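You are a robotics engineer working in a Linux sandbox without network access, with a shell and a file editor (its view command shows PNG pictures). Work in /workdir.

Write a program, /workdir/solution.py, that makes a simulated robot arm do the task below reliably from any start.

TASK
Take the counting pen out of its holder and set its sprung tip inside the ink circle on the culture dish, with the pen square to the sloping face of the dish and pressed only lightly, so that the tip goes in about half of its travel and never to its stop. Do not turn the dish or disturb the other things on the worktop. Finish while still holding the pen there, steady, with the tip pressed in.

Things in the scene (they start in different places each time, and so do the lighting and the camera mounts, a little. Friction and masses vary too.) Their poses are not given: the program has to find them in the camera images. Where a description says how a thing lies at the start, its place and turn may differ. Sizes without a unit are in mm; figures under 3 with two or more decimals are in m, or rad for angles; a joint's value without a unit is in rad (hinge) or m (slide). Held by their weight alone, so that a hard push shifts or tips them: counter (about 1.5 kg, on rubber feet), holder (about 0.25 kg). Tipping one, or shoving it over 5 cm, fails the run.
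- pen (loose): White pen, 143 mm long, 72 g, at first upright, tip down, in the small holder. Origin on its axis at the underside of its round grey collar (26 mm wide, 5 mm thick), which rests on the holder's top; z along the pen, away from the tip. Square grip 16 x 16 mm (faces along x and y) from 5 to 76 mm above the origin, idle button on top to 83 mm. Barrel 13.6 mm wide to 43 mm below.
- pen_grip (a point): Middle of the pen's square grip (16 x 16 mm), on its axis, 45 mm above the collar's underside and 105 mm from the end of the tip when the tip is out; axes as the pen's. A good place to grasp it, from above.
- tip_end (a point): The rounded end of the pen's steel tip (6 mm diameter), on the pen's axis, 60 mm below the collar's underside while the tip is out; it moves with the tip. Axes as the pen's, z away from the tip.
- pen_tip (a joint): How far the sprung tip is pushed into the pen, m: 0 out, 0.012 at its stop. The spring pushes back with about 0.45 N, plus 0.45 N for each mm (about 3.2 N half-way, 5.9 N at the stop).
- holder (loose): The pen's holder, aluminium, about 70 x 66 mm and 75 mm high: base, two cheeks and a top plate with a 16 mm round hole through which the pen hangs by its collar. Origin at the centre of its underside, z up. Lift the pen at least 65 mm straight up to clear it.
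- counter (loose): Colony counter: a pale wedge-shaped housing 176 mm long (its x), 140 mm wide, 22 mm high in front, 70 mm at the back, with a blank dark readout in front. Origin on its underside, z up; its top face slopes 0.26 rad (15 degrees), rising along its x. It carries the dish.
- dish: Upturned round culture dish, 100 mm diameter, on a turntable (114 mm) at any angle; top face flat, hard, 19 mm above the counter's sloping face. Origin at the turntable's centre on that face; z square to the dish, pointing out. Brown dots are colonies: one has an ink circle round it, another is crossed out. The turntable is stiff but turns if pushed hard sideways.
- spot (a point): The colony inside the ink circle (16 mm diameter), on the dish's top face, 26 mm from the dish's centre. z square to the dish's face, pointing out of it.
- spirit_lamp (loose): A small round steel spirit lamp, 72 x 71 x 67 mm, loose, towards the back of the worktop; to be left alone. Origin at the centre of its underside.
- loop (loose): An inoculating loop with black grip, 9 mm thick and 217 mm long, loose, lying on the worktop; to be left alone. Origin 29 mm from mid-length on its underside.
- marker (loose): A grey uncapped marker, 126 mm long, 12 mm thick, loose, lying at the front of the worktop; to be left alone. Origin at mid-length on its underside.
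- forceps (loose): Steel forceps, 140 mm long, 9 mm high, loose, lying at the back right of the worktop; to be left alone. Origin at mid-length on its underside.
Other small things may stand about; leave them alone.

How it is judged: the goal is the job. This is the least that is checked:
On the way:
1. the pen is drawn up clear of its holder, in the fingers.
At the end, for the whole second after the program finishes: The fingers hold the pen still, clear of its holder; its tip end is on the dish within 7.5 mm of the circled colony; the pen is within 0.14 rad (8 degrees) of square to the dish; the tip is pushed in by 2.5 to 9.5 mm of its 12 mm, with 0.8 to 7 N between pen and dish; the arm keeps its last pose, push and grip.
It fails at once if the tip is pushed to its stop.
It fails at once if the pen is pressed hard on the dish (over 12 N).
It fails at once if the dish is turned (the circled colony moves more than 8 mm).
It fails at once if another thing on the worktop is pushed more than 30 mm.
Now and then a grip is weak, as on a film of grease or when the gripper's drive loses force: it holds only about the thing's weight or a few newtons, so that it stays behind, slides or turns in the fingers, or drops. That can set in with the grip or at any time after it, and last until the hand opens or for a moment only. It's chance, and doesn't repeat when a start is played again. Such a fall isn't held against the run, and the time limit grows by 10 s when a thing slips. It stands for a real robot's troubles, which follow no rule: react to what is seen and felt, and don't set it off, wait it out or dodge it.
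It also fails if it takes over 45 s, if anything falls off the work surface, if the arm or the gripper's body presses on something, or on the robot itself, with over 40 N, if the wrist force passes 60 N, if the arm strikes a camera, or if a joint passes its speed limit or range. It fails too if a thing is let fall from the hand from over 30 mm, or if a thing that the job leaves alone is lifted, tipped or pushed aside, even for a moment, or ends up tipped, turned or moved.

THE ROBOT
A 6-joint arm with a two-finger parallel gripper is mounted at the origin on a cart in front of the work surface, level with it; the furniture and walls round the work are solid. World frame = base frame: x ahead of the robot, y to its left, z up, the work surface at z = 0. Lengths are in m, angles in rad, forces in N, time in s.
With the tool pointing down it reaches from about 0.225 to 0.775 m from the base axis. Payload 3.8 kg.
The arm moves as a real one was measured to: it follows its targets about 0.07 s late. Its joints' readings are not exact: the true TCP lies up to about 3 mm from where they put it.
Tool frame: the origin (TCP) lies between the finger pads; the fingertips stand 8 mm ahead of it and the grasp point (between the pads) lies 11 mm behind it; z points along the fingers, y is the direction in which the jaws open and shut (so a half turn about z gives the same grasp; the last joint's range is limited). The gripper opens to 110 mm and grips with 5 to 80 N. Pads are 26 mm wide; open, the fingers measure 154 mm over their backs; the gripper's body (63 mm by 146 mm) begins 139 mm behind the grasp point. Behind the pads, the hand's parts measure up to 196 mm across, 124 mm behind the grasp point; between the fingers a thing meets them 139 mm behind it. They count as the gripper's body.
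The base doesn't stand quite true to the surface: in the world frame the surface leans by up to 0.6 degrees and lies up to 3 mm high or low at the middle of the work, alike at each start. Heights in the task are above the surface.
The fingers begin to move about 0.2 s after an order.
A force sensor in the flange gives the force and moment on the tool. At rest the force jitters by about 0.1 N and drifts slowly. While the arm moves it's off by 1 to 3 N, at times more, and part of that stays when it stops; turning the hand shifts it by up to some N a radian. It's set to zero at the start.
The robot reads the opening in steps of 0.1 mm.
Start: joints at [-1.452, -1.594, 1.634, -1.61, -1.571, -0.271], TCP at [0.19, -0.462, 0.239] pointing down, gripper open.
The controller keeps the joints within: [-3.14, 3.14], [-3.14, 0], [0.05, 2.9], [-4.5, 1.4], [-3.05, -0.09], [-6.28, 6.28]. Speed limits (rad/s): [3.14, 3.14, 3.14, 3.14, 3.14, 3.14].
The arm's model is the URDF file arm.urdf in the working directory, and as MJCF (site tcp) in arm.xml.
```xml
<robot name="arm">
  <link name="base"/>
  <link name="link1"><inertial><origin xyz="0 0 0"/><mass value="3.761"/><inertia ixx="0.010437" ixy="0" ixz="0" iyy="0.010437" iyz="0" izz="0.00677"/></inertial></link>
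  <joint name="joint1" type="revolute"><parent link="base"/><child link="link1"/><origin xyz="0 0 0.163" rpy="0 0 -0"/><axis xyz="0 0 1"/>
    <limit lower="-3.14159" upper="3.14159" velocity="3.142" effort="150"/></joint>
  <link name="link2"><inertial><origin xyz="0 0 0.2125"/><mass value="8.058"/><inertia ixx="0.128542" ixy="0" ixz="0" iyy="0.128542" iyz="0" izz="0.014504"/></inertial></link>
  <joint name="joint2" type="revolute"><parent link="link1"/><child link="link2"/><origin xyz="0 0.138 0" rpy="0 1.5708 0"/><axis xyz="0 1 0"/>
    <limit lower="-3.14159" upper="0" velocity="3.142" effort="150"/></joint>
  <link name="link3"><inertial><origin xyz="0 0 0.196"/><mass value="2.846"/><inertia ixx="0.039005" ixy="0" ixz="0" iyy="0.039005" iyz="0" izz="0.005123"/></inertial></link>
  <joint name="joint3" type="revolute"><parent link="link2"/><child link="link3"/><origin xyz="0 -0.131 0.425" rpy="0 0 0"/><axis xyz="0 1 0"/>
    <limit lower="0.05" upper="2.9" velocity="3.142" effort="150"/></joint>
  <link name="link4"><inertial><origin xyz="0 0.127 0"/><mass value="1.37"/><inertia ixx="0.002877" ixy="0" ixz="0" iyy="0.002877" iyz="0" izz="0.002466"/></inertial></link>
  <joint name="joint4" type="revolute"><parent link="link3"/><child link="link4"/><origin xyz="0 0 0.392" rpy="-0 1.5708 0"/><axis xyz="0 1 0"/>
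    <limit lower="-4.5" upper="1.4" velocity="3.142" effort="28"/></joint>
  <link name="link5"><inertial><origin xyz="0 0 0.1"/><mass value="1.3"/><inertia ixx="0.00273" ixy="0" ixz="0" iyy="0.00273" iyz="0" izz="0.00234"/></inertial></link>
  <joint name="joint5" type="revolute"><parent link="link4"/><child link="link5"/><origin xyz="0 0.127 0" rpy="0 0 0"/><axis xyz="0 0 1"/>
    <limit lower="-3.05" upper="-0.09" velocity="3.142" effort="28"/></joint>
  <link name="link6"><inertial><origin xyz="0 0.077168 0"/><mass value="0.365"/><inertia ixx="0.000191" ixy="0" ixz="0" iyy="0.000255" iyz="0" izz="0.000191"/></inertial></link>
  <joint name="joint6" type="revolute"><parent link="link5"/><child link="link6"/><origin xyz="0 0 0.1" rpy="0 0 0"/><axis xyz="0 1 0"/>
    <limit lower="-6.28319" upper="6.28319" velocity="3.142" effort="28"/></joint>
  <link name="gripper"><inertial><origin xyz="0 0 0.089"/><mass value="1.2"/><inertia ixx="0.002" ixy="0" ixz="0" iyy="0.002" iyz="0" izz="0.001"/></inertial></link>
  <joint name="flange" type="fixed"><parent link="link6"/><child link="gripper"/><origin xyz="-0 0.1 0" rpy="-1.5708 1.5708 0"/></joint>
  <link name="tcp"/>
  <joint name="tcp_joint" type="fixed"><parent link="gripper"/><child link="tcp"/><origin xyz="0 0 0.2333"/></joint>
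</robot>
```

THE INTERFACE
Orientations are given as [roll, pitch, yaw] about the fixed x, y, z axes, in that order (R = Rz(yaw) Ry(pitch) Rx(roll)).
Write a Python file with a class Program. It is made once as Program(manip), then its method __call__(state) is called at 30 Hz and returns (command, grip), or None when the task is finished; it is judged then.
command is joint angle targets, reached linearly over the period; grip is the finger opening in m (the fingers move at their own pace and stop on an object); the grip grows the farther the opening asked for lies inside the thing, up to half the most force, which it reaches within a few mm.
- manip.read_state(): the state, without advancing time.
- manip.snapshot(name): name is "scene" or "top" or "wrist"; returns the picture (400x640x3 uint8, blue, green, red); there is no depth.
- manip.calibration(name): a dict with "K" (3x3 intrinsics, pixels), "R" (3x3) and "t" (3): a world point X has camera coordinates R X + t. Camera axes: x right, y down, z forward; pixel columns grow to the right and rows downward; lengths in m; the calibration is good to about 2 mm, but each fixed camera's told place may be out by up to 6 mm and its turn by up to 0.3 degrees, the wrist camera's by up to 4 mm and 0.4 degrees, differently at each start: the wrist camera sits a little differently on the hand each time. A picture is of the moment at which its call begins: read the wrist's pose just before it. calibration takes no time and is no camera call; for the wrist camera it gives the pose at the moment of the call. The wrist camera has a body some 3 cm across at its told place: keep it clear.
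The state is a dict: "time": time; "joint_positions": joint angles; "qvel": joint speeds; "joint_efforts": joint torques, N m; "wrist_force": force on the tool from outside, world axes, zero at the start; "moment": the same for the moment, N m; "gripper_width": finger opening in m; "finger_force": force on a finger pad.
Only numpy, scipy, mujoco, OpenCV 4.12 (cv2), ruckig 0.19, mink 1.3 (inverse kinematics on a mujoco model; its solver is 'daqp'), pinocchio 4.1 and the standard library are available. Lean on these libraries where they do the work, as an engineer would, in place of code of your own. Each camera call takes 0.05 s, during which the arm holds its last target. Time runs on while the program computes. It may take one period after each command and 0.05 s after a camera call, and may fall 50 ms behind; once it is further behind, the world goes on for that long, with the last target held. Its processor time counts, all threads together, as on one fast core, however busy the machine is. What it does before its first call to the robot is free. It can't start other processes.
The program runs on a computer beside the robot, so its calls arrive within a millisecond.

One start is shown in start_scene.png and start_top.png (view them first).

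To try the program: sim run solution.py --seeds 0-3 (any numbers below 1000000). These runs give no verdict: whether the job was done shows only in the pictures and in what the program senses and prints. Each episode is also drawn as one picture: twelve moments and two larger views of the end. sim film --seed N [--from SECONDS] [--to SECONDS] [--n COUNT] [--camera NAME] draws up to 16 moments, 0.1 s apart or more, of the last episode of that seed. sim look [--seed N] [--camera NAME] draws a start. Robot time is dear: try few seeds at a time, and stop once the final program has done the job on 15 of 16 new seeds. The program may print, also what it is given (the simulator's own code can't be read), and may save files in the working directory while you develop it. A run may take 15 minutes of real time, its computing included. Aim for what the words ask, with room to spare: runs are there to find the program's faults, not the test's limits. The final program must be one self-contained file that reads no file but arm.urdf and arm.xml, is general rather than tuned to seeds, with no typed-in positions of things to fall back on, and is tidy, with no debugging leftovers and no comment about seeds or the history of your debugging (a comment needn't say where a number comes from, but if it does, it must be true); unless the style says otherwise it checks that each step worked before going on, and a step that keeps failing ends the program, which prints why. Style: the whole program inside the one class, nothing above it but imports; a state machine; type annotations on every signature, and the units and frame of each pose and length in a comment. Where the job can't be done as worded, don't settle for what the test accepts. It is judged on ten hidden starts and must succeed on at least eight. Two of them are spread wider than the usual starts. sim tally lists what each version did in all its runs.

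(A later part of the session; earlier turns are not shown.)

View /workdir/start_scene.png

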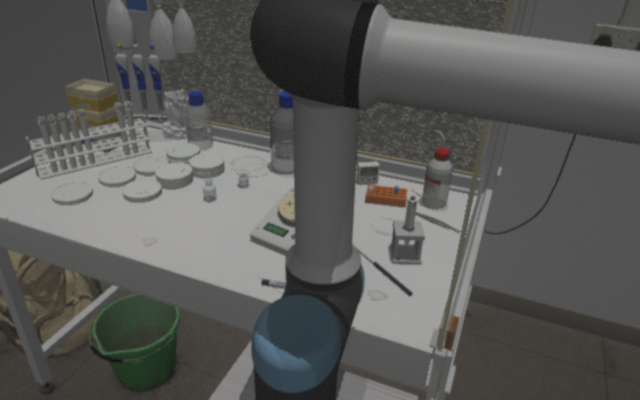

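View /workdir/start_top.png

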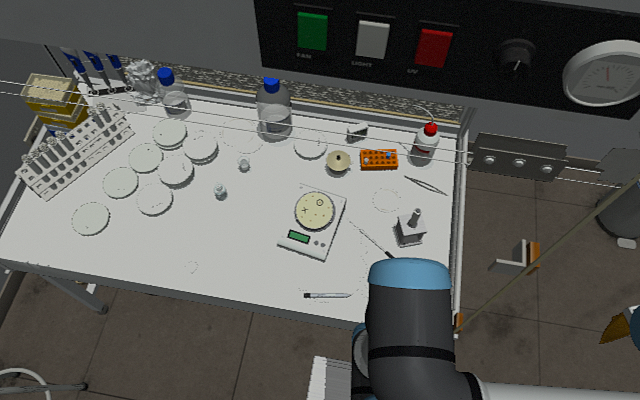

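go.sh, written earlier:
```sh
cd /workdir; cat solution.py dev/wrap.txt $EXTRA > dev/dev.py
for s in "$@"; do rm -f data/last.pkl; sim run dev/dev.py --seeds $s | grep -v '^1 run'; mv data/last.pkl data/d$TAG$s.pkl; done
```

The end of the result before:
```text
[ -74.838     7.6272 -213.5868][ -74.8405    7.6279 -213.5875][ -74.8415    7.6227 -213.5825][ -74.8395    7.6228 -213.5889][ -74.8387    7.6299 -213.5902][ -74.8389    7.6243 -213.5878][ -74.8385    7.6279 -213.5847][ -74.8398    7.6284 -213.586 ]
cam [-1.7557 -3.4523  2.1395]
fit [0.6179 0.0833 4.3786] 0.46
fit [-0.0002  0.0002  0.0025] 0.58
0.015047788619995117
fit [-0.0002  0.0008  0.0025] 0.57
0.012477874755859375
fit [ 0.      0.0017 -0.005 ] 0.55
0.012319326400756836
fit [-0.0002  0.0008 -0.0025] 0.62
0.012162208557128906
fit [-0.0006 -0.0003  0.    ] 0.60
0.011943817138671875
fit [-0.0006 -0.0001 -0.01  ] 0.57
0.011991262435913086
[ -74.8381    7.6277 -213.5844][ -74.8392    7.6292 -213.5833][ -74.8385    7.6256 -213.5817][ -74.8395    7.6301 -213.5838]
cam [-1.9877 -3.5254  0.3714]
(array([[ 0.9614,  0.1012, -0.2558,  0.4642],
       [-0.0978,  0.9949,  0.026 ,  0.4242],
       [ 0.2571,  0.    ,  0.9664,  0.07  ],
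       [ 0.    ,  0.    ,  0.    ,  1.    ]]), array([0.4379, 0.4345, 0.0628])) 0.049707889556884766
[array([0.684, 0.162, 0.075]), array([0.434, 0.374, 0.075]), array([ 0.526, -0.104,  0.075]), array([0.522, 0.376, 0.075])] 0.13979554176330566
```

```bash
cd /workdir; sed -i '/MORPH_OPEN, np.ones((2, 2)/d' solution.py; bash dev/go.sh 20 28 35
```

```text
seed 20: ran (26.26 s, 0.24 s of it while the program computed)
  peaks (forces smoothed over 0.04 s; joint_speed as a share of its limit): {'wrist_N': 5.16, 'joint_speed': 0.56}
  printed:
       locate_pen 7.5 fit [ 0.5165 -0.0169  4.3982] 0.54
       grasp 10.0 fit [-0.0002 -0.0031  0.025 ] 0.52
       lift 10.8 fit [ 0.0004 -0.0003  0.01  ] 0.57
     10.8 s  pen slid in the fingers
       locate_pen 13.8 fit [ 0.5158 -0.0156  4.3982] 0.42
       grasp 16.4 fit [ 0.0004 -0.0012  0.0125] 0.53
       lift 17.2 fit [ 0.     -0.0018  0.03  ] 0.52
       lift 18.4 fit [ 0.     -0.0027  0.0225] 0.53
       aim 20.2 fit [ 0.    -0.002  0.015] 0.55
       verify 24.8 fit [-0.0002 -0.002   0.01  ] 0.57
     24.8 s  force 3.27 moved 0.000702332475922919 tip [-0.0001  0.7023 -3.2292]
seed 20 drawn, picture: /workdir/pics/film_8_20.png
seed 28: ran (20.07 s, 0.2 s of it while the program computed)
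  peaks (forces smoothed over 0.04 s; joint_speed as a share of its limit): {'wrist_N': 2.5, 'joint_speed': 0.56}
  printed:
       locate_pen 7.4 fit [0.532  0.0028 3.7306] 0.40
       grasp 9.9 fit [0.0002 0.0015 0.0075] 0.47
       lift 10.7 fit [ 0.      0.0015 -0.0025] 0.46
       lift 11.9 fit [ 0.      0.0012 -0.005 ] 0.50
       aim 13.6 fit [ 0.0002  0.0021 -0.0025] 0.52
       verify 18.6 fit [-0.0002  0.0017 -0.0125] 0.52
     18.6 s  force 3.45 moved 0.0015080522769051305 tip [-0.0001  1.4418 -5.3581]
seed 28 drawn, picture: /workdir/pics/film_9_28.png
seed 35: ran (32.76 s, 0.56 s of it while the program computed)
  peaks (forces smoothed over 0.04 s; joint_speed as a share of its limit): {'wrist_N': 2.48, 'joint_speed': 0.57}
  printed:
       locate_pen 7.6 fit [ 0.494  -0.1006  4.2412] 0.35
       grasp 10.1 fit [0.     0.0004 0.0025] 0.42
       lift 10.9 fit [-0.0002  0.0039 -0.0475] 0.45
     10.9 s  pen slid in the fingers
       locate_pen 13.8 fit [ 0.4921 -0.1021  4.2804] 0.37
       grasp 16.2 fit [0.0004 0.0004 0.015 ] 0.40
     16.2 s  grip is not sound
       locate_pen 18.5 fit [ 0.491  -0.1016  4.1626] 0.35
     18.5 s  pen not found in its holder
       locate_pen 23.6 fit [ 0.4913 -0.1016  4.1626] 0.34
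       locate_pen 25.5 fit [0.5146 0.2995 3.279 ] 0.25
       locate_pen 27.0 fit [0.6855 0.1279 3.3379] 0.19
       locate_pen 28.2 fit [0.577  0.2156 4.6928] 0.12
     28.2 s  pen not found in its holder
     31.1 s  giving up: step 'locate_pen' keeps failing
seed 35 drawn, picture: /workdir/pics/film_10_35.png
```

```bash
cd /workdir; cat > dev/sheet.py <<'E'
import pickle,sys,cv2,numpy as np
from mont import mont
rows=[];zs=[]
for s in sys.argv[1:]:
    sh,lg,info=pickle.load(open(f'data/d{s}.pkl','rb'))
    rows+=[x['im'] for x in sh if x['tag'].startswith('survey')][:2]+[sh[-1]['im']]
    for x in sh[:-2]:
        k=x['tag'].split()[0]
        if k in('survey','calibrate',''):continue
        c=(320,132) if k=='locate_pen' else (325,236); r=28 if k=='locate_pen' else 52
        im=cv2.resize(cv2.getRectSubPix(x['im'],(2*r,2*r),c),(270,270),interpolation=cv2.INTER_CUBIC)
        im=cv2.convertScaleAbs(im,alpha=230/np.percentile(im,99.5)); cv2.putText(im,s+' '+x['tag'],(3,14),0,.5,(0,0,255)); zs.append(im)
cv2.imwrite('data/m.png',mont(rows,3));cv2.imwrite('data/m2.png',mont(zs,7))
E
python dev/sheet.py 20 28 35
```

View /workdir/data/m.png

View /workdir/data/m2.png

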